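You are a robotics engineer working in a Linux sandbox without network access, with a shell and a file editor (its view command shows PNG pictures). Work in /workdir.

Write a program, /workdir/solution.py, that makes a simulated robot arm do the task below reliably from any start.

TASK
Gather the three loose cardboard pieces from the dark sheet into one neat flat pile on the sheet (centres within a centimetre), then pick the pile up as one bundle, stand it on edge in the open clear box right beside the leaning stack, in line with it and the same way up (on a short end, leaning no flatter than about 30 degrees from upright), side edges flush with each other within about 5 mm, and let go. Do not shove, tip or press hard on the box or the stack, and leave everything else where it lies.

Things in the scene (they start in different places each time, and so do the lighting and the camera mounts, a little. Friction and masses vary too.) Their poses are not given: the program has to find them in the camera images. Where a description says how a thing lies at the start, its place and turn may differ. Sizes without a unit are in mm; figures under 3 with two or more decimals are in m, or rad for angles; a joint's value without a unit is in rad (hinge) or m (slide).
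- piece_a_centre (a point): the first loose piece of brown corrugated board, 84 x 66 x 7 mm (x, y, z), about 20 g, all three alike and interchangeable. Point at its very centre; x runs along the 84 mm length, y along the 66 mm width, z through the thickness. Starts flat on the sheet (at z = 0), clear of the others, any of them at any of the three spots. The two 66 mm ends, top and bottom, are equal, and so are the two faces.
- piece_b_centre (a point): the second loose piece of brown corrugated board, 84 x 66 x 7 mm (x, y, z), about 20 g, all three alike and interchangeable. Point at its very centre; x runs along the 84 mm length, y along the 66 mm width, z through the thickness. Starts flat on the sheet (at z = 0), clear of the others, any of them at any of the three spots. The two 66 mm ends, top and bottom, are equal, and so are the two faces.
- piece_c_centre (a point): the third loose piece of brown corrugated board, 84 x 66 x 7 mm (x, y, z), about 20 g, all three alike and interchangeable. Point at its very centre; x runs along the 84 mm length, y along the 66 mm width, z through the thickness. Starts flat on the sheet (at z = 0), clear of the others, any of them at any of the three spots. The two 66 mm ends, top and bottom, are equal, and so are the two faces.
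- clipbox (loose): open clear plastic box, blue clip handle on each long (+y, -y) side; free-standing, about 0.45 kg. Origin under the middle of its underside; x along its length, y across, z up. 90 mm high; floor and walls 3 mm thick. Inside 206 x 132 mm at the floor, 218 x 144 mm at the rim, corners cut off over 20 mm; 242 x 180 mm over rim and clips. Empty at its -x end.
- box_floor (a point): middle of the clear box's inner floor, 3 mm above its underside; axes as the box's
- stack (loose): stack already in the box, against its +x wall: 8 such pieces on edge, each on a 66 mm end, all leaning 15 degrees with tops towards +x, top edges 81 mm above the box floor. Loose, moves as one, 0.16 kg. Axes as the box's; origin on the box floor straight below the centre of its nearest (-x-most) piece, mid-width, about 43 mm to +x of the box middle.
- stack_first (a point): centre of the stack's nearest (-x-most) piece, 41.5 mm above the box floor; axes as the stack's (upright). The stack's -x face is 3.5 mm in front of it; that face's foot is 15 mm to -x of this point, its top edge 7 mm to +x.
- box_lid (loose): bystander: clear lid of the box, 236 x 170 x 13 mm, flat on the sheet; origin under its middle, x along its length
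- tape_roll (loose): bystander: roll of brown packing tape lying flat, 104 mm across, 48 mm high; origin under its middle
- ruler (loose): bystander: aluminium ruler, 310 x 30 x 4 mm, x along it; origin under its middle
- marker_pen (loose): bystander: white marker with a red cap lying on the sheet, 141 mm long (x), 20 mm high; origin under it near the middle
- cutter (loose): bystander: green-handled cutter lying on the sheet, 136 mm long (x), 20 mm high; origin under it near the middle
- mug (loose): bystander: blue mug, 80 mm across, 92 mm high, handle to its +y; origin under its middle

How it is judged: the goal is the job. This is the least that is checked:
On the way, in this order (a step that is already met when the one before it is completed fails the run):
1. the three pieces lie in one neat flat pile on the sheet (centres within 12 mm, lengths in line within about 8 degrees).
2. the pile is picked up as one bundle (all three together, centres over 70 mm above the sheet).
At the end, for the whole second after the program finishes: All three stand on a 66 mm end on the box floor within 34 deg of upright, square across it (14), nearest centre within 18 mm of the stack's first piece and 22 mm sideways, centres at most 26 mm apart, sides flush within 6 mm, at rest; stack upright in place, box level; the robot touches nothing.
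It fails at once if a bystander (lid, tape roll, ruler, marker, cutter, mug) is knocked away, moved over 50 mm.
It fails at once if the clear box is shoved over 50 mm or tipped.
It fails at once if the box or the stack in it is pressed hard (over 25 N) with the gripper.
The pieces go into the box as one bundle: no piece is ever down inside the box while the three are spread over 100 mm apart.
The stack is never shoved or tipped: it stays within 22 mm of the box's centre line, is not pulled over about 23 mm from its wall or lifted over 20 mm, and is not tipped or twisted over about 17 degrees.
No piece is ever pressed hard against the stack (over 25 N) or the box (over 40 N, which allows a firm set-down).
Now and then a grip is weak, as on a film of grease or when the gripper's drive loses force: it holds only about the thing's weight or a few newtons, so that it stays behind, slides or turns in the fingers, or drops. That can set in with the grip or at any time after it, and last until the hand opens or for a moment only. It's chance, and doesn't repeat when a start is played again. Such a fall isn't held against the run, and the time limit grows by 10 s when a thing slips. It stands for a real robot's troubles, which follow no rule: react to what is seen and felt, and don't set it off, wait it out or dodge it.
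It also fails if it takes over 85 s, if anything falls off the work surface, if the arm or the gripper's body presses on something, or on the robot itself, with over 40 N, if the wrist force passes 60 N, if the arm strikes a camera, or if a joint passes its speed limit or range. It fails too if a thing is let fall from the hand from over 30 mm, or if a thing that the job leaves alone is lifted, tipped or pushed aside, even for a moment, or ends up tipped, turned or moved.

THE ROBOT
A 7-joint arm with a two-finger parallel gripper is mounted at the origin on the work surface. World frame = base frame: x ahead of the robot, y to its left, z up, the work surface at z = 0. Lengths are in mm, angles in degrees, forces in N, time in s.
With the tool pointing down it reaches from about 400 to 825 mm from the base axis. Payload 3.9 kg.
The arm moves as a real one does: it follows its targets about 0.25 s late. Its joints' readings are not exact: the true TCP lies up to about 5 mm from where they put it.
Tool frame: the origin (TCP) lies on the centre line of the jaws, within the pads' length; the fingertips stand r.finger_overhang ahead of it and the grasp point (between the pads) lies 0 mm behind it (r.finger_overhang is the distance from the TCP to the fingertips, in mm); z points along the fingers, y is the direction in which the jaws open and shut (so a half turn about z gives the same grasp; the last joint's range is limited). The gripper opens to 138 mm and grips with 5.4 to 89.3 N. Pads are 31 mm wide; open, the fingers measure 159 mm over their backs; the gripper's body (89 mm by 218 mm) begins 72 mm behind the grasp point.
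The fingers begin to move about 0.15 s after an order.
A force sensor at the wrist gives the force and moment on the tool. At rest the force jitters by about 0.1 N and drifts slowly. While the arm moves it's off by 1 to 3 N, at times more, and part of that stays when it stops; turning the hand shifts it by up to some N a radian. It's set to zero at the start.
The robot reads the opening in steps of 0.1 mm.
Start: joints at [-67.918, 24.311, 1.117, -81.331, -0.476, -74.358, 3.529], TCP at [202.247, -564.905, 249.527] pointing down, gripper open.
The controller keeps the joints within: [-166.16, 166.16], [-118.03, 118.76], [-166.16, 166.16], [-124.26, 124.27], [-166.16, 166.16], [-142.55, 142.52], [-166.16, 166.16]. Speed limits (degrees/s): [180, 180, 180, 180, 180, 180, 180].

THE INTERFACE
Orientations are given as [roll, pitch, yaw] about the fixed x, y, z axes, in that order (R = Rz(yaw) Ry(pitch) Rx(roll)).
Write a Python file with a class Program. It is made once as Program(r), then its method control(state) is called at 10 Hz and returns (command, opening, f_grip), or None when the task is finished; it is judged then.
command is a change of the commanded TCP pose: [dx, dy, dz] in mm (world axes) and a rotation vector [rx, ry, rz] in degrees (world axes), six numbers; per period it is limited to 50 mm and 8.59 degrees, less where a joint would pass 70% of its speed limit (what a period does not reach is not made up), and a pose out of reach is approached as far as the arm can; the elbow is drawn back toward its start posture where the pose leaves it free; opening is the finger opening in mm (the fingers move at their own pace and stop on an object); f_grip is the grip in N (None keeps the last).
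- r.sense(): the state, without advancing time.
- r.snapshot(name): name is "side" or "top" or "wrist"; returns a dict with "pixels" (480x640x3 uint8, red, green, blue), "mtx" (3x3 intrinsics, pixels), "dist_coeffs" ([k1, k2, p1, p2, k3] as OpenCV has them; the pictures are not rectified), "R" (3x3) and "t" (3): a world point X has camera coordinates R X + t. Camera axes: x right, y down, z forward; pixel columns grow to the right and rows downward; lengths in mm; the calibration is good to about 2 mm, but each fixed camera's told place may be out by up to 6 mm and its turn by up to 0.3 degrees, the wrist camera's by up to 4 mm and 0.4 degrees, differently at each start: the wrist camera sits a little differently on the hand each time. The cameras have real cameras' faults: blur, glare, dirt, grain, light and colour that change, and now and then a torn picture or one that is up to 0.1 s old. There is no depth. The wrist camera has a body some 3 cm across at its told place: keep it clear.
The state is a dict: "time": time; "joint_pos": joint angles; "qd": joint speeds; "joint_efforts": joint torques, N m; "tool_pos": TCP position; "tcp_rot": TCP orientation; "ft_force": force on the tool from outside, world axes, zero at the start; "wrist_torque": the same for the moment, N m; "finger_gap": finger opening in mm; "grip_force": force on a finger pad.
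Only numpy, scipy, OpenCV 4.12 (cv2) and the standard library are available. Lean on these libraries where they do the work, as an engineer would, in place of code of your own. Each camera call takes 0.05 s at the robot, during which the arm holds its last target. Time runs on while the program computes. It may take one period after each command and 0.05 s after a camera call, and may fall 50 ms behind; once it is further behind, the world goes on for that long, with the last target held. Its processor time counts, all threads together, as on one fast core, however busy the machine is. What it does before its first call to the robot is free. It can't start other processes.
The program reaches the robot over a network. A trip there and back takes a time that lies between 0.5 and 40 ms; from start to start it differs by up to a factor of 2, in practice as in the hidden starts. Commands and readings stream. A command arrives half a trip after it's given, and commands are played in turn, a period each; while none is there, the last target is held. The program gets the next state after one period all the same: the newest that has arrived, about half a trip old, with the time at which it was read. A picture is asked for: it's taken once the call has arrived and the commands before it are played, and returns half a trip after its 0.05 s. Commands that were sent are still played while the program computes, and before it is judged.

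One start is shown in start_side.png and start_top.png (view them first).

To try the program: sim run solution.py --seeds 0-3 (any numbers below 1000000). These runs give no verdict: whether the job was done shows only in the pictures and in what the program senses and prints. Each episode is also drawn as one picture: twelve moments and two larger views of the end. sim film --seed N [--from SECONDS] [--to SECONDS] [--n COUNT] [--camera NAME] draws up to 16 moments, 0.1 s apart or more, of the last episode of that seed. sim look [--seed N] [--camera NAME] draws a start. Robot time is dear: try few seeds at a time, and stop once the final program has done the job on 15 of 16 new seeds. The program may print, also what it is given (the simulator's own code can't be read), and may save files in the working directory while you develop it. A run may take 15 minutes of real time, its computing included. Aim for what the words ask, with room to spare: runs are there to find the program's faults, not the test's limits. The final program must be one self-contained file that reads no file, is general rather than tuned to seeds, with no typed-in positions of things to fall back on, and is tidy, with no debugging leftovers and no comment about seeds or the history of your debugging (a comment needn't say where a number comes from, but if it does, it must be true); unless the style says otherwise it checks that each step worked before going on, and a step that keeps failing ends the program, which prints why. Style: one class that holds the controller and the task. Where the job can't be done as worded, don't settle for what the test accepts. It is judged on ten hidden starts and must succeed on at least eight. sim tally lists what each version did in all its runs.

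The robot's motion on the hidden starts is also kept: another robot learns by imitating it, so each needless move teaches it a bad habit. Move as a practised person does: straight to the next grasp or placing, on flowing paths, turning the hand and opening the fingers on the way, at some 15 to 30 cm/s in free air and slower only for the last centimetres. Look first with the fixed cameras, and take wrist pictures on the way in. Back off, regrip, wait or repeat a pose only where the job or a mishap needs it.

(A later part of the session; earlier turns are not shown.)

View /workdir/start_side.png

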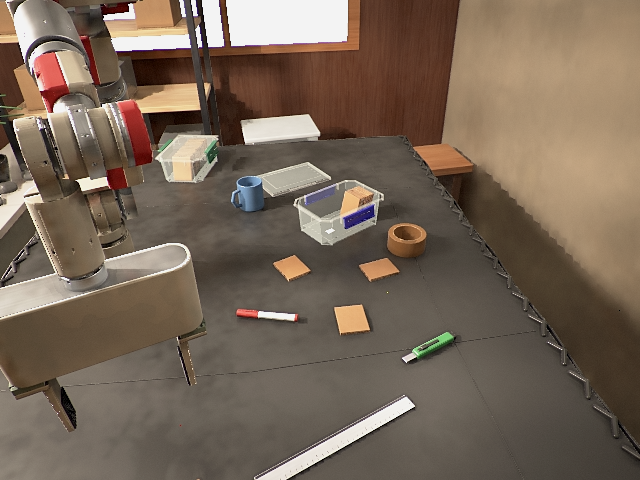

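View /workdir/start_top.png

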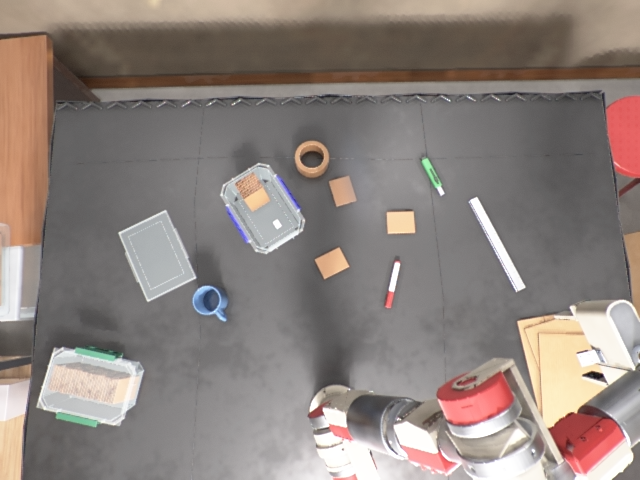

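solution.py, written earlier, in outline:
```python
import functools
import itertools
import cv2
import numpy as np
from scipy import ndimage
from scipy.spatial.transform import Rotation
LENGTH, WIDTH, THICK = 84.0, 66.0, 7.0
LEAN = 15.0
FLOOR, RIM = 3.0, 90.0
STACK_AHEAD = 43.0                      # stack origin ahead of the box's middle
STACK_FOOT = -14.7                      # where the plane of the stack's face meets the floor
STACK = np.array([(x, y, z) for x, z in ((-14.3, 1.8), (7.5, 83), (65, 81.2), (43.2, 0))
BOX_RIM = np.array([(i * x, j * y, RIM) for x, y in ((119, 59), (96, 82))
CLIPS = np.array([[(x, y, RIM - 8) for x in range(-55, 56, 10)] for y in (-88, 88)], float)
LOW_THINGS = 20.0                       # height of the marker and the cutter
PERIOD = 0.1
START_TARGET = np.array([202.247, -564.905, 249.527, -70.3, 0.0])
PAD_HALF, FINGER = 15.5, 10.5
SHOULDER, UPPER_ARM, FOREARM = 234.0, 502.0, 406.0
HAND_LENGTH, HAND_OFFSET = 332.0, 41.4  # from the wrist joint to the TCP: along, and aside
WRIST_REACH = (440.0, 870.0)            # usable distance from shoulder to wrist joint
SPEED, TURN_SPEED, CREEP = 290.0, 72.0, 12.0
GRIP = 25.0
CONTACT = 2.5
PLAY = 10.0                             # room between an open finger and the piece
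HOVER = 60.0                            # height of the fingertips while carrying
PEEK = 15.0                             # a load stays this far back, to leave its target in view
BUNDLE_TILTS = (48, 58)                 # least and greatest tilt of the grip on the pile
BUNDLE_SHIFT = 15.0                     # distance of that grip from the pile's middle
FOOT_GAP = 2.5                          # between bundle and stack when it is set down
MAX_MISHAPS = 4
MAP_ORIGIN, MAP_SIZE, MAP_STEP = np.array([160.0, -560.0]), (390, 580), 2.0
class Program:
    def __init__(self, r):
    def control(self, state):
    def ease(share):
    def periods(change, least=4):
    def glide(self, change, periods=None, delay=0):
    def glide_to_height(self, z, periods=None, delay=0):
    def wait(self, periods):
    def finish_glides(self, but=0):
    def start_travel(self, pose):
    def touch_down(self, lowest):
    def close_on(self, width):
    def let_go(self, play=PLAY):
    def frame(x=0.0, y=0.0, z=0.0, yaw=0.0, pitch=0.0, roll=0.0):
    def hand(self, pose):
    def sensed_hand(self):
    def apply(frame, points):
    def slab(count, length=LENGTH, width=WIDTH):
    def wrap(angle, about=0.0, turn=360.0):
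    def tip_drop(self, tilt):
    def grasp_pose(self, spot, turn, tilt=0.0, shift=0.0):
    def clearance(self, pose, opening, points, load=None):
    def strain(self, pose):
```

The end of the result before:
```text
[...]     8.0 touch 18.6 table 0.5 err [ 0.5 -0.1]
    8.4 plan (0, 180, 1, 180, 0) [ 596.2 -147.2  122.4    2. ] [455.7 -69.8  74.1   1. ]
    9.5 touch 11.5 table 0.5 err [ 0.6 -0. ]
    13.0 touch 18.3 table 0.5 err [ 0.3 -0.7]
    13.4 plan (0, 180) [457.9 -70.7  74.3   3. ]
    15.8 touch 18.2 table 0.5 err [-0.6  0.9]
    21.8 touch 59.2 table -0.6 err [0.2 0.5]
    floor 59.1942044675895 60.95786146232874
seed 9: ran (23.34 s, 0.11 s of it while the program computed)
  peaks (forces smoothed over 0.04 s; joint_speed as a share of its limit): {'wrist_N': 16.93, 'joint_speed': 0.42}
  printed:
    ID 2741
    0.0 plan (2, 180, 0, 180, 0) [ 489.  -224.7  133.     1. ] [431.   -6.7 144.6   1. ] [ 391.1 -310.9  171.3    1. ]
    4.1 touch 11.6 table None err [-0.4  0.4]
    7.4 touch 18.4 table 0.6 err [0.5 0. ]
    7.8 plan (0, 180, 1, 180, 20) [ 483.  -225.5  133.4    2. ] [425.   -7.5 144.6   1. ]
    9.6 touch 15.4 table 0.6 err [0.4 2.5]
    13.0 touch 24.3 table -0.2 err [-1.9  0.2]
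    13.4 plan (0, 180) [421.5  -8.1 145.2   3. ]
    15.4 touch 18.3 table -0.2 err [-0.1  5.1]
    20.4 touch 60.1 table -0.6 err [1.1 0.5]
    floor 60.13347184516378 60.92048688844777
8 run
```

```bash
cd /workdir; cat > dev/tr.py <<'E'
from dev.u import *
import sys
L,P=pickle.load(open(f'data/r{sys.argv[1]}.pkl','rb'))
np.set_printoptions(precision=1)
for st,q,op,ld in L:
    if float(sys.argv[2])<=st['time']<=float(sys.argv[3]): print('%.2f'%st['time'],q,st['tool_pos']-q[:3],st['tcp_rot'],st['ft_force'],'%d %.1f %.1f'%(op,st['finger_gap'],st['grip_force']),st['joint_pos'])
E
python3 -m dev.tr 5877 5.5 9;python3 -m dev.tr 7217 18.5 22; python3 -m dev.show 5877; python3 -c "
from dev.u import *
ims=[]
for i in (1861,9488,7217,303,5617,3169,2741):
    L,P=pickle.load(open(f'data/r{i}.pkl','rb'))
    k=[j for j,c in enumerate(P) if c['by']=='stand_bundle']
    ims+=[cv2.resize(P[j]['pixels'][...,::-1],(400,300),interpolation=3) for j in (k[0]-1,k[0],k[2],k[2]+1,k[-2],k[-1])]
sheet(ims,6,'m2.png')"
```

View /workdir/m.png

View /workdir/m2.png

```text
5.58 [ 519.5 -282.3   71.5  -34.8    0. ] [-77.7 -16.6   2.4] [-180.    -0.   -55.6] [ 0.1 -0.  -0.4] 50 65.7 25.0 [ -32.9   27.     3.1 -105.4   -1.9  -47.6   26.8]
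5.67 [ 544.2 -276.4   71.5  -28.2    0. ] [-82.3 -19.7   2.7] [-180.    -0.1  -50.1] [ 0.6 -0.8  0.8] 50 65.7 25.0 [ -32.7   28.1    4.7 -103.3   -3.   -48.6   23.6]
5.78 [ 567.7 -270.8   71.5  -21.8    0. ] [-84.  -22.3   2.7] [179.9  -0.1 -44.1] [-0.6 -2.2  1. ] 50 65.7 25.0 [ -32.5   29.4    6.4 -101.    -4.2  -49.8   20. ]
5.88 [ 589.1 -265.7   71.5  -16.     0. ] [-80.8 -21.3   2.7] [180.   -0.1 -37.6] [ 0.2 -1.  -0.5] 50 65.7 25.0 [-32.   30.8   8.2 -98.4  -5.5 -51.1  16.1]
5.97 [ 607.6 -261.3   71.5  -11.     0. ] [-74.6 -19.2   2.8] [180.   -0.1 -30.9] [ 1.8 -1.5 -0.4] 50 65.7 25.0 [-31.4  32.3  10.  -95.7  -6.8 -52.5  12.1]
6.08 [ 622.8 -257.7   71.5   -6.9    0. ] [-65.8 -16.7   2.7] [180.   -0.2 -24.6] [ 1.1 -0.3 -0. ] 50 65.7 25.0 [-30.9  33.9  11.6 -92.9  -8.  -53.9   8. ]
6.17 [ 634.  -255.    71.5   -3.9    0. ] [-53.7 -13.7   2.7] [180.   -0.4 -18.7] [ 1.4 -0.  -1. ] 50 65.7 25.0 [-30.4  35.3  13.  -90.2  -9.1 -55.1   4.2]
6.28 [ 640.9 -253.4   71.5   -2.     0. ] [-40.8  -9.4   2.7] [180.   -0.4 -13.5] [ 0.8 -0.9 -0.5] 50 65.7 25.0 [-29.8  36.7  14.2 -87.6 -10.1 -56.4   0.6]
6.38 [ 643.2 -252.8   71.5   -1.4    0. ] [-26.6  -4.    2.6] [179.9  -0.4  -9. ] [ 1.8 -0.6 -0.5] 50 65.7 25.0 [-29.2  37.9  15.  -85.4 -10.9 -57.6  -2.4]
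6.47 [ 643.6 -252.9   70.    -1.4    0. ] [-14.3   0.4   4.1] [180.   -0.5  -5.6] [ 1.9 -0.9 -0.7] 50 65.7 25.0 [-28.7  38.9  15.6 -83.6 -11.3 -58.6  -4.9]
6.58 [ 645.  -252.5   65.7   -1.4    0. ] [-8.   1.3  8.3] [179.9  -0.4  -3.5] [ 1.7 -0.2 -0.4] 50 65.7 25.0 [-28.4  39.6  15.8 -82.4 -11.6 -59.2  -6.7]
6.73 [ 647.1 -251.6   59.2   -1.5    0. ] [-4.4  1.6 13. ] [180.   -0.2  -1.8] [ 1.6  0.2 -0.1] 50 65.7 25.0 [-28.   40.3  15.7 -81.3 -11.6 -59.8  -8.2]
6.88 [ 649.7 -250.8   51.2   -1.6    0. ] [-5.3 -0.6 17.7] [179.9  -0.1  -1.4] [ 1.9 -0.3 -0.1] 50 65.7 25.0 [-27.7  40.8  15.3 -80.8 -11.6 -59.9  -8.7]
6.98 [ 652.3 -250.6   42.7   -1.6    0. ] [-8.3 -2.6 22.6] [179.9   0.1  -1.5] [ 2.1 -0.4  0.3] 50 65.7 25.0 [-27.5  41.1  14.8 -80.7 -11.4 -59.7  -8.9]
7.08 [ 654.6 -250.9   34.7   -1.6    0. ] [-10.3  -5.2  25.1] [179.7   0.2  -1.8] [ 1.5 -0.6 -0.3] 50 65.7 25.0 [-27.1  41.7  14.  -80.5 -11.2 -59.3  -8.9]
7.18 [ 656.5 -251.1   28.2   -1.6    0. ] [-10.6  -6.   24.6] [179.8   0.2  -2. ] [ 1.8 -1.   0. ] 50 65.7 25.0 [-26.9  42.3  13.7 -80.3 -11.  -58.8  -9. ]
7.28 [ 657.8 -251.2   23.9   -1.6    0. ] [-9.5 -6.4 21.2] [179.9   0.1  -2.1] [ 2.  -0.5  0. ] 50 65.7 25.0 [-26.7  43.   13.3 -80.2 -10.8 -58.1  -9. ]
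7.38 [ 658.2 -251.3   21.3   -1.6    0. ] [-7.5 -6.2 16.4] [179.9   0.1  -2.1] [ 0.9 -1.6 -0.4] 50 65.7 25.0 [-26.4  43.7  12.9 -80.  -10.7 -57.6  -9.1]
7.48 [ 658.2 -251.3   20.1   -1.6    0. ] [-4.1 -2.6 11.3] [-180.     0.1   -1.8] [ 1.1 -0.7  0.1] 50 65.7 25.0 [-25.9  44.3  12.6 -79.8 -10.5 -57.1  -9.2]
7.58 [ 658.2 -251.3   18.9   -1.6    0. ] [-1.1  0.7  7.8] [-179.9   -0.    -1.6] [ 1.2 -0.7 -0.5] 50 65.7 25.0 [-25.4  44.8  12.3 -79.6 -10.3 -56.7  -9.3]
7.68 [ 658.2 -251.3   17.7   -1.6    0. ] [1.2 4.2 5.8] [-179.8   -0.1   -1.3] [ 1.7 -0.8 -0.2] 50 65.7 25.0 [-25.   45.1  12.1 -79.5 -10.  -56.4  -9.5]
7.78 [ 658.2 -251.3   16.5   -1.6    0. ] [3.4 7.8 4.8] [-179.6   -0.2   -1. ] [ 2.8  1.4 -0.4] 50 65.7 25.0 [-24.7  45.3  12.  -79.4  -9.7 -56.2  -9.7]
7.88 [ 658.2 -251.3   15.3   -1.6    0. ] [3.6 8.8 4.4] [-179.8   -0.1   -0.9] [ 2.7 -0.   0. ] 50 65.7 25.0 [-24.2  45.4  11.5 -79.4  -9.5 -56.1  -9.9]
7.98 [ 658.2 -251.3   19.9   -1.6    0. ] [ 2.8  5.6 -1. ] [-179.9   -0.1   -1.1] [1.5 0.4 2.6] 50 65.7 26.0 [-24.2  45.5  11.  -79.3  -9.3 -55.9 -10. ]
8.08 [ 658.2 -251.3   19.9   -1.6    0. ] [ 2.2  2.  -1.1] [180.   -0.2  -1.4] [1.6 0.1 6. ] 85 65.7 26.1 [-24.1  45.6  10.6 -79.2  -9.1 -55.8 -10.2]
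8.18 [ 658.2 -251.3   19.9   -1.6    0. ] [ 2.1  1.5 -1.1] [180.   -0.2  -1.4] [1.9 0.2 3.8] 85 65.7 25.6 [-24.   45.6  10.3 -79.2  -8.8 -55.8 -10.4]
8.28 [ 658.2 -251.3   19.9   -1.6    0. ] [ 1.6  1.  -1.1] [-180.    -0.2   -1.5] [1.5 0.3 2.2] 85 71.7 0.9 [-23.9  45.6  10.  -79.1  -8.5 -55.8 -10.6]
8.38 [ 658.2 -251.1   19.3   -1.6    0. ] [ 0.5  0.1 -0.4] [-180.    -0.1   -1.6] [ 1.5 -0.3  1. ] 86 83.8 0.6 [-23.8  45.6   9.7 -79.1  -8.3 -55.9 -10.7]
8.54 [ 658.4 -250.6   17.7   -1.6    0. ] [-0.5 -0.7  1.5] [-180.     0.    -1.6] [ 1.4 -0.3 -0. ] 86 85.7 0.0 [-23.6  45.6   9.3 -79.   -8.  -56.  -11. ]
8.64 [ 658.5 -250.2   16.1   -1.6    0. ] [-0.4 -1.2  3.4] [180.   -0.   -1.6] [ 1.7 -0.8  0. ] 86 85.9 0.0 [-23.5  45.6   9.1 -79.   -7.8 -56.  -11.1]
18.51 [489.8 265.9 205.6  39.8  -3.9] [-18.1 -68.5  -3. ] [179.7  10.8  54.4] [ 0.9 -3.1 -0.8] 50 66.1 24.8 [ 42.4  26.5 -18.6 -89.2   2.7 -74.9 -30.4]
18.61 [494.3 285.8 205.6  35.3  -8.2] [-14.9 -69.7  -0.6] [179.5   6.7  50.6] [ 1.6 -1.   0.6] 50 66.1 24.8 [ 42.5  25.7 -18.5 -89.3   4.8 -72.2 -26.9]
18.71 [498.5 304.2 205.6  31.1 -12.3] [-13.4 -71.3   0. ] [179.3   2.6  46.2] [ 1.1 -3.  -0.8] 50 66.1 24.8 [ 43.1  24.6 -18.5 -90.2   6.5 -68.6 -22.7]
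18.81 [502.3 320.9 205.6  27.3 -16. ] [-13.3 -65.9  -0.3] [179.3  -1.7  42. ] [ 0.2 -1.6 -0.4] 50 66.1 24.8 [ 44.4  23.5 -18.5 -91.6   7.8 -64.3 -17.8]
18.91 [505.6 335.5 205.6  24.  -19.3] [-14.6 -61.2  -0.6] [179.3  -5.5  37.7] [-2.9 -1.8  0.7] 50 66.1 24.8 [ 46.4  22.6 -18.8 -93.3   8.4 -59.9 -12.3]
19.01 [508.4 347.9 205.6  21.2 -22. ] [-13.4 -54.7  -0.9] [179.4  -9.6  33.3] [-0.8 -1.1 -0.9] 50 66.1 24.8 [ 48.8  21.8 -19.5 -95.    8.4 -54.9  -6.3]
19.11 [510.7 357.7 199.7  18.9 -24.1] [-12.2 -47.3   4.6] [179.4 -13.2  29.3] [-0.6 -1.7 -1.5] 50 66.1 24.8 [ 51.7  21.4 -20.5 -96.6   7.5 -50.2   0.1]
19.21 [512.3 364.8 185.6  17.3 -25.7] [-10.5 -39.3  18.5] [179.4 -16.5  25.7] [-0.5 -1.9 -1.3] 50 66.1 24.8 [ 54.9  21.3 -21.7 -98.    6.1 -45.9   6.4]
19.31 [513.3 369.1 171.4  16.3 -26.7] [ -9.2 -29.8  34. ] [179.7 -19.7  22.7] [-1.1 -2.4  0.1] 50 66.1 24.8 [ 58.1  21.3 -23.1 -99.2   4.3 -42.1  12.3]
19.41 [513.6 370.6 165.6  16.  -27. ] [ -8.4 -17.2  35.9] [179.9 -22.2  20.5] [-1.1 -1.9  0.3] 50 66.1 24.8 [  61.1   22.   -24.5 -100.4    2.7  -38.3   17.6]
19.51 [515.  371.  162.6  16.  -27. ] [-9.4 -7.5 28.8] [-179.9  -24.    18.7] [-1.2 -1.1 -1.8] 50 66.1 24.8 [  63.4   23.1  -25.6 -101.7    1.4  -34.9   21.8]
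19.61 [518.7 371.8 154.2  16.1 -27. ] [-12.2  -3.4  27. ] [-179.8  -25.1   17.4] [-1.2 -1.1 -1.8] 50 66.1 24.8 [  64.8   24.2  -26.3 -102.7    0.5  -32.2   24.8]
19.77 [524.  372.9 141.3  16.3 -27. ] [-14.4   0.   29.3] [-179.7  -26.3   16.5] [-0.8 -1.1 -1.4] 50 66.1 24.8 [  65.6   25.4  -26.7 -103.7   -0.4  -29.4   27.3]
19.93 [530.8 374.5 125.5  16.4 -27. ] [-15.6  -3.1  36.7] [-179.9  -26.8   16.1] [-1.2 -2.  -1.2] 50 66.1 24.8 [  65.3   26.4  -26.7 -104.2   -0.8  -27.7   28. ]
20.03 [538.7 376.8 108.6  16.4 -27. ] [-18.6  -6.8  47. ] [180.  -27.   15.9] [-1.  -2.6 -0.1] 50 66.1 24.8 [  64.5   27.   -26.4 -104.4   -0.9  -26.7   28. ]
20.13 [546.6 379.1  92.8  16.3 -27. ] [-22.2  -7.8  51.9] [179.9 -27.   16.1] [-1.3 -2.2 -0.7] 50 66.1 24.8 [  63.5   28.1  -25.5 -104.5   -0.9  -25.4   27.8]
20.23 [553.  381.   79.9  16.3 -27. ] [-23.4  -6.7  50.9] [179.8 -27.1  16.5] [-1.2 -1.  -1.1] 50 66.1 24.8 [  62.4   29.4  -24.4 -104.6   -0.8  -23.8   27.6]
20.33 [557.1 382.2  71.5  16.3 -27. ] [-21.2  -6.5  43.6] [179.8 -27.   16.5] [-0.7 -2.  -1.4] 50 66.1 24.8 [  61.    31.   -23.4 -104.6   -0.5  -22.2   27.3]
20.43 [558.6 382.6  67.4  16.3 -27. ] [-16.9  -6.4  31.3] [179.7 -26.8  16.4] [-1.2 -1.7 -1.6] 50 66.1 24.8 [  59.8   32.6  -22.4 -104.6   -0.3  -20.7   27.1]
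20.53 [558.6 382.6  66.2  16.3 -27. ] [-12.3  -6.8  18.1] [179.7 -26.5  16.3] [-2.  -2.6 -1.9] 50 66.1 24.8 [  58.7   34.   -21.6 -104.6   -0.2  -19.4   27. ]
20.63 [558.6 382.6  65.   16.3 -27. ] [-5.8 -6.  10.8] [179.8 -26.7  16.2] [-1.2 -1.2 -1.8] 50 66.1 24.8 [  57.8   35.   -21.  -104.3   -0.1  -18.5   26.9]
20.73 [558.6 382.6  63.8  16.3 -27. ] [-0.4 -6.6  7.2] [179.9 -26.8  15.9] [-1.2 -2.  -1.8] 50 66.1 24.8 [  57.1   35.6  -20.6 -104.1   -0.1  -17.8   26.9]
20.83 [558.6 382.6  62.6  16.3 -27. ] [ 0.8 -5.4  5.4] [179.9 -26.9  15.9] [-1.4 -1.9 -1.1] 50 66.1 24.8 [  56.9   36.   -20.4 -104.    -0.1  -17.5   26.9]
20.93 [558.6 382.6  61.4  16.3 -27. ] [-0.1 -1.6  4.8] [-179.9  -27.    16.1] [-0.9 -1.7 -1. ] 50 66.1 24.8 [  57.    36.2  -20.2 -103.9   -0.1  -17.2   27.1]
21.03 [558.6 382.6  66.4  16.3 -27. ] [-0.1  0.3 -1. ] [179.8 -27.1  16.8] [-1.4 -2.6  2.4] 50 66.1 24.8 [  57.1   36.3  -20.1 -103.9   -0.3  -17.    26.7]
21.13 [558.6 382.6  66.4  16.3 -27. ] [ 1.1  0.5 -1.4] [180.  -27.2  16.5] [-2.  -2.6  5.1] 82 66.1 24.8 [  57.    36.4  -20.1 -103.9   -0.4  -16.8   27. ]
21.29 [558.6 382.6  66.4  16.3 -27. ] [ 1.2  0.7 -1.5] [179.9 -27.2  16.6] [-2.1 -3.1  5.1] 82 66.1 24.8 [  57.    36.4  -20.  -103.9   -0.6  -16.8   27.1]
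21.39 [558.6 382.6  66.4  16.3 -27. ] [ 0.7  0.8 -2.2] [-179.9  -27.1   16.3] [ 0.1 -1.  -0.5] 82 70.4 0.0 [  57.    36.4  -20.  -103.9   -0.6  -16.8   27.5]
21.49 [557.7 382.3  69.4  16.3 -27. ] [ 1.   1.1 -5.4] [-180.   -27.    16.3] [-0.9 -1.3  0.3] 82 80.6 0.0 [  57.    36.4  -19.9 -103.9   -0.7  -16.9   27.6]
21.59 [555.1 381.6  78.1  16.3 -27. ] [  2.9   1.  -14.9] [179.9 -26.8  16.4] [-1.7 -2.2 -1.2] 82 82.0 0.0 [  56.9   36.4  -19.9 -104.    -0.8  -17.1   27.6]
21.69 [551.2 380.5  91.1  16.3 -27. ] [  6.7   1.7 -27.4] [179.8 -26.8  16.4] [-1.2 -1.7 -1.2] 82 82.1 0.0 [  56.9   36.3  -19.9 -103.9   -1.   -17.2   27.7]
21.79 [546.6 379.1 106.4  16.3 -27. ] [ 10.9   2.5 -38.8] [179.9 -26.8  16.3] [-0.3 -1.3 -0.8] 82 82.1 0.0 [  56.9   35.9  -19.9 -103.9   -1.1  -17.6   27.8]
21.89 [542.  377.8 121.7  16.3 -27. ] [ 13.1   4.2 -46.4] [-180.   -26.8   16.3] [-1.  -1.7 -1. ] 82 82.1 0.0 [  57.1   35.1  -19.9 -104.    -1.4  -18.3   28. ]
21.99 [538.1 376.7 134.7  16.3 -27. ] [ 12.8   6.7 -47.7] [-179.9  -26.9   16.4] [-1.6 -2.  -0.7] 82 82.1 0.0 [  57.8   33.9  -20.2 -104.    -1.7  -19.5   28.2]
```

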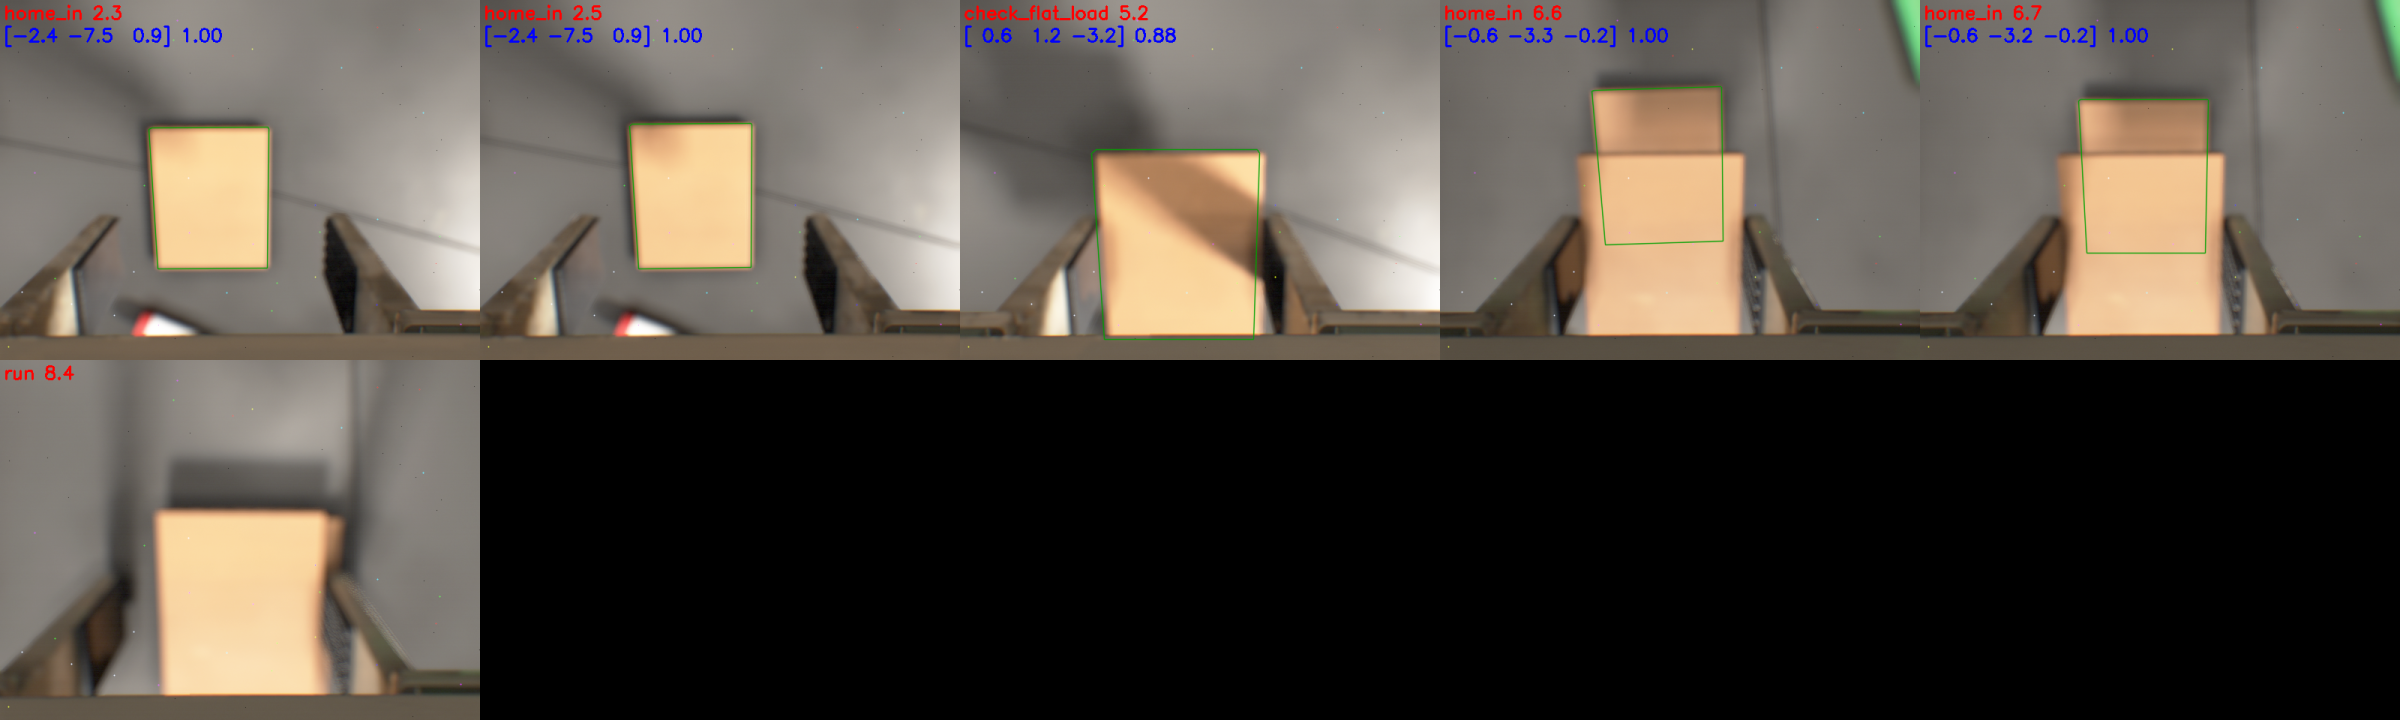

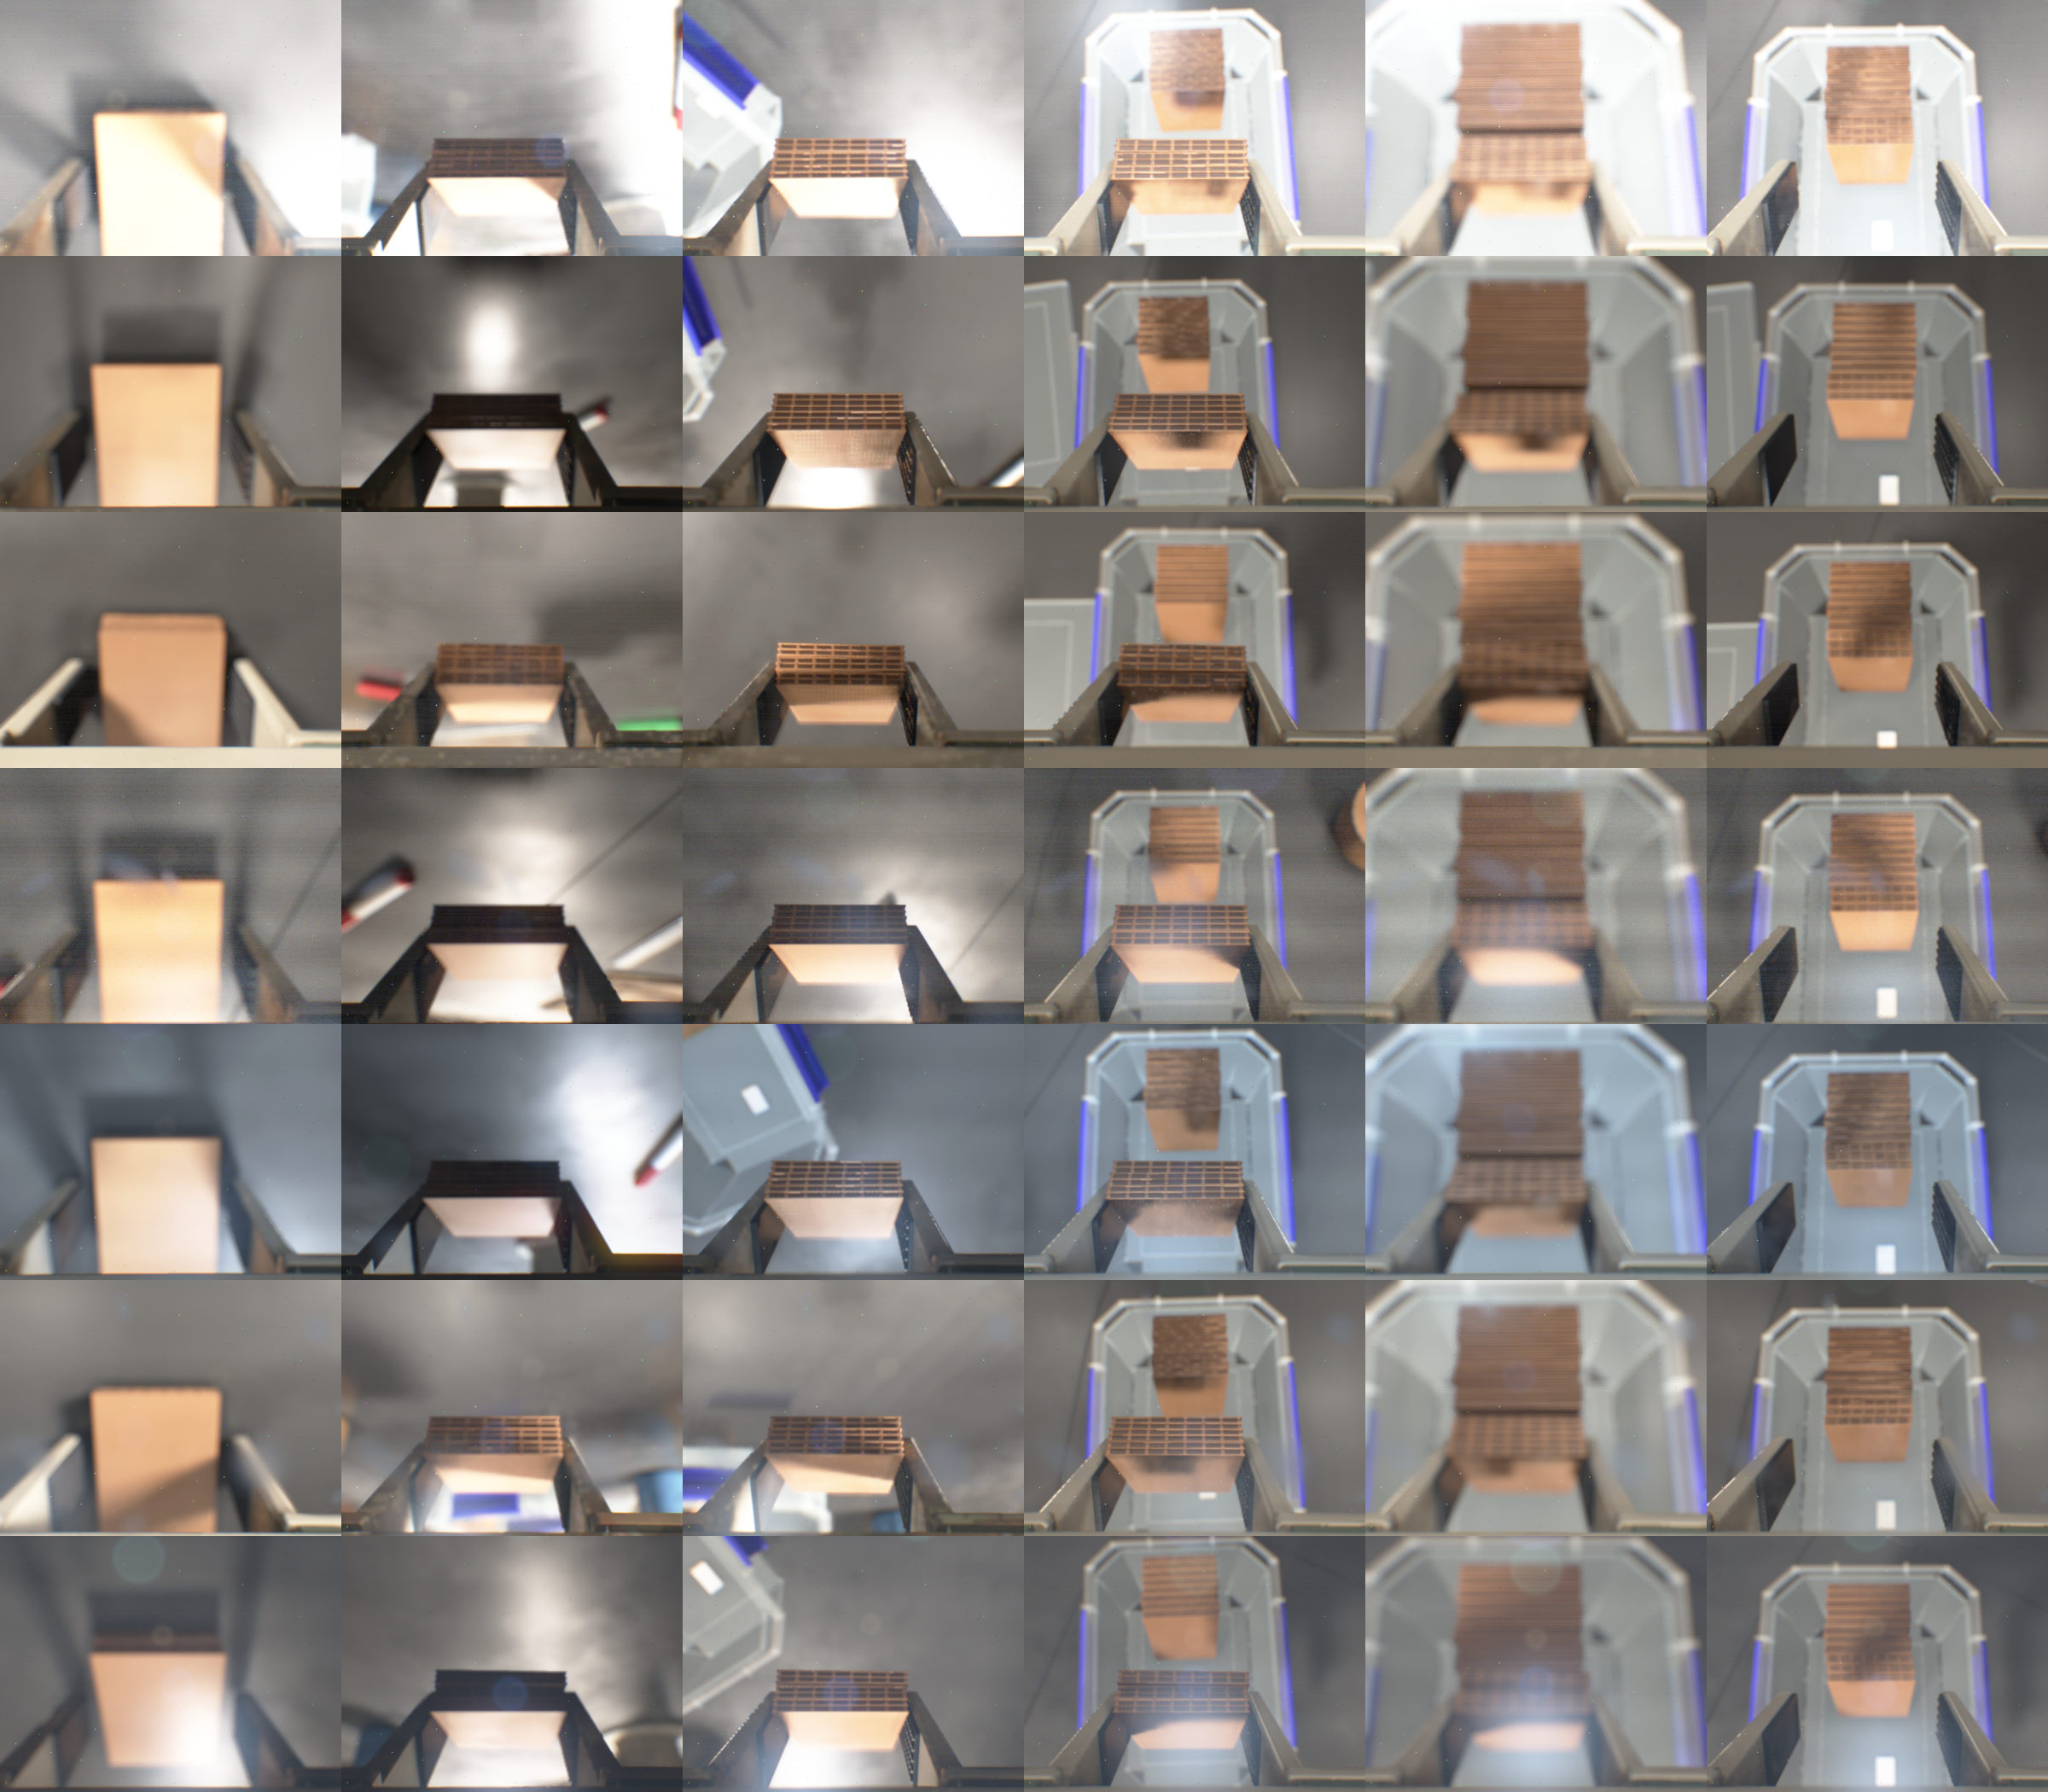

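```bash
cd /workdir; cat > dev/grip.py <<'E'
from dev.u import *
import sys
for f in (sorted(glob.glob('data/r*.pkl')) if len(sys.argv)<2 else [f'data/r{i}.pkl' for i in sys.argv[1:]]):
    L,P=pickle.load(open(f,'rb'))
    a=np.array([(st['time'],st['grip_force'],st['finger_gap']) for st,q,op,ld in L if ld])
    if len(a):print(f,'grip min %.1f at %.1f'%(a[:,1].min(),a[a[:,1].argmin(),0]),'gap',a[:,2].min(),a[:,2].max())
E
python3 -m dev.grip
cat > dev/t_hand.py <<'E'
from dev.u import *
import solution as S,time,itertools
class R:
    finger_overhang=11.
    def snapshot(s,n): return s.c
d=pickle.load(open('data/s0.pkl','rb'))
for i in (1861,9488,7217,303,5617,3169,2741,4546,4610):
    L,P=pickle.load(open(f'data/r{i}.pkl','rb'));r=R();p=S.Program(r);p.state=d['st']
    p.camera_mount=np.linalg.inv(p.sensed_hand())@p.camera_frame(d['wrist'])
    k=[j for j,c in enumerate(P) if c['by']=='stand_bundle' and c['cam']=='wrist']
    print(i)
    for j in range(k[0],k[0]+5):
        c=P[j]
        if c['cam']!='wrist':continue
        r.c=c;p.state=c['st'];pic=p.take('wrist');ld=c['load']
        def shape(dx,dy,dz,a):
            u=(ld[4]-ld[0])/84;n=(ld[1]-ld[0])/21
            return p.apply(pic['hand']@p.frame(0,dy,0,0,a),ld+dx*u+dz*n)
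        h=p.hidden_by_hand(pic);t=time.time()
        o=[p.fit(pic,'brown',shape,(12,5,6,12),h),p.fit(pic,'brown',lambda dy,dz,a:shape(0,dy,dz,a),(5,7,14),h)]
        print('  %.1f'%c['st']['time'],*['%s %.2f'%x for x in o],'%.3f'%(time.time()-t))
E
OMP_NUM_THREADS=1 python3 -m dev.t_hand
```

```text
data/r1861.pkl grip min 24.9 at 16.5 gap 65.72 65.968
data/r2741.pkl grip min 1.7 at 10.2 gap 65.72 65.968
data/r303.pkl grip min 0.7 at 11.4 gap 65.72 65.968
data/r3169.pkl grip min 25.0 at 6.1 gap 65.72 65.844
data/r4546.pkl grip min 25.0 at 11.2 gap 65.72 65.844
data/r4610.pkl grip min 25.0 at 22.0 gap 65.72 65.844
data/r5617.pkl grip min 25.0 at 20.7 gap 65.72 65.844
data/r5877.pkl grip min 25.0 at 5.9 gap 65.72 65.72
data/r7217.pkl grip min 24.8 at 21.0 gap 65.72 66.092
data/r9488.pkl grip min 25.0 at 7.6 gap 65.72 65.844
1861
  17.1 [-5.4  -6.25 -4.5  17.1 ] 0.80 [ 0.12  1.49 16.1 ] 0.56 0.018
  17.6 [-3.6   1.25  2.4  -2.1 ] 0.99 [ 1.81  3.76 -2.98] 0.99 0.016
  18.1 [-13.5   -4.75  -3.    -6.  ] 0.81 [ 2.    4.11 -2.62] 0.99 0.015
  19.2 [0.9  1.88 3.45 0.  ] 1.00 [1.62 2.89 0.52] 1.00 0.015
  19.4 [-2.7   1.62  4.2   2.4 ] 0.89 [1.62 4.81 2.1 ] 0.93 0.016
9488
  17.9 [-6.    0.62 -1.5   4.5 ] 0.66 [ 0.69  2.62 -2.62] 0.81 0.016
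  18.4 [-6.    0.88 -1.8   5.1 ] 0.83 [ 1.25  2.27 -2.27] 0.88 0.016
  18.9 [-1.2   0.75  0.9   0.6 ] 1.00 [1.19 1.57 0.52] 1.00 0.016
  19.9 [-1.2   0.62  1.95  0.  ] 0.77 [0.62 2.19 0.  ] 0.77 0.016
  20.1 [ 13.2    1.12  -6.9  -15.  ] 0.57 [ 0.56  1.57 -0.35] 0.74 0.016
7217
  17.4 [-3.6  2.5 -4.5  6.9] 0.97 [ 2.31 -3.5   7.  ] 0.99 0.016
  17.9 [-2.4   1.62 -1.2  -3.  ] 1.00 [ 1.94  0.18 -2.1 ] 1.00 0.016
  18.4 [-0.3   1.88 -0.45 -3.  ] 1.00 [ 2.06  0.   -2.45] 1.00 0.016
  19.6 [-6.    2.12 -1.95  0.  ] 0.97 [ 2.56  0.   -0.7 ] 0.95 0.016
  19.8 [-6.3   2.38  2.1   3.6 ] 0.94 [2.31 3.67 3.15] 0.96 0.016
303
  18.0 [ 3.9  -0.38  3.45  1.5 ] 0.78 [-0.56  2.27  2.1 ] 0.79 0.017
  18.5 [-13.5   -1.5    8.55   6.6 ] 0.97 [  1.5   -7.26 -12.07] 0.45 0.016
  18.9 [-9.   -5.25  6.   14.4 ] 0.75 [ 1.38  2.01 -4.03] 0.64 0.016
  20.5 [ 18.9   -6.75  -2.1  -14.4 ] 0.58 [2.06 4.9  1.92] 0.83 0.016
  20.7 [ 18.6   -1.25  -1.65 -12.9 ] 0.65 [ 1.69 -5.69 -8.75] 0.55 0.017
5617
  17.1 [-9.3  -0.62  3.3   2.1 ] 0.92 [0.88 6.12 2.62] 0.93 0.016
  17.6 [-18.9  -4.5   6.    3. ] 0.89 [-0.75  1.93 -3.5 ] 0.84 0.017
  18.1 [-4.5  -0.62  0.45 -1.2 ] 1.00 [-0.31  2.01 -1.4 ] 1.00 0.016
  18.9 [ 0.   -0.25  1.8   0.  ] 1.00 [-0.31  1.66  0.35] 1.00 0.016
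  19.1 [-4.8  -0.38  1.8   2.1 ] 0.90 [-0.19  3.5   1.75] 0.87 0.016
3169
  17.0 [-0.9  0.   1.5  0. ] 1.00 [-0.25  1.93 -0.7 ] 1.00 0.017
  17.4 [ 1.5   0.25 -1.8   8.7 ] 0.99 [-0.06 -1.84  9.45] 0.99 0.016
  17.9 [ 3.3   0.25  3.15 -1.2 ] 1.00 [-0.06  2.19  0.  ] 1.00 0.015
  19.8 [13.8  -6.75 -2.85 -9.  ] 0.59 [-1.06  3.76  2.27] 0.91 0.016
  20.0 [19.5  -4.12  2.1  -3.9 ] 0.66 [ -0.88 -10.15 -11.03] 0.60 0.016
2741
  16.6 [-15.3    0.25  11.1   19.8 ] 0.83 [2.44 5.6  4.9 ] 0.61 0.016
  17.0 [-6.6   0.88  9.75  8.1 ] 0.87 [0.25 5.51 3.5 ] 0.86 0.016
  17.5 [-4.2   2.62 -0.3  -1.2 ] 0.88 [ 2.94  1.05 -2.1 ] 0.87 0.016
  18.5 [-15.     1.62   7.5    6.  ] 1.00 [ 2.56  0.88 -0.88] 0.90 0.016
  18.7 [-15.     1.62   7.5    6.  ] 1.00 [2.94 5.25 3.5 ] 0.75 0.016
4546
  17.6 [-14.7  -8.5  -5.1  -6.6] 0.85 [-1.62  3.33 -0.35] 0.91 0.016
  18.2 [ 0.3  -1.62  3.15 -1.5 ] 1.00 [-2.12  3.33 -1.23] 1.00 0.016
  18.7 [-2.4  -2.25  1.5   0.  ] 1.00 [-2.25  2.45  0.  ] 1.00 0.016
  18.9 [ 0.9  -2.25  2.7   0.  ] 0.89 [-2.25  1.84 -1.23] 0.92 0.016
4610
  17.4 [-14.1    1.75   8.7    6.9 ] 0.62 [3.31 7.17 3.85] 0.52 0.017
  18.0 [-2.4   1.25  2.1   0.  ] 1.00 [ 1.56  2.54 -0.88] 0.99 0.017
  18.9 [4.8  1.25 4.65 0.  ] 0.99 [ 0.94  2.98 -0.17] 0.97 0.017
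  19.1 [ 20.7   -2.5   -1.65 -12.  ] 0.63 [1.12 7.   3.5 ] 0.90 0.017
```

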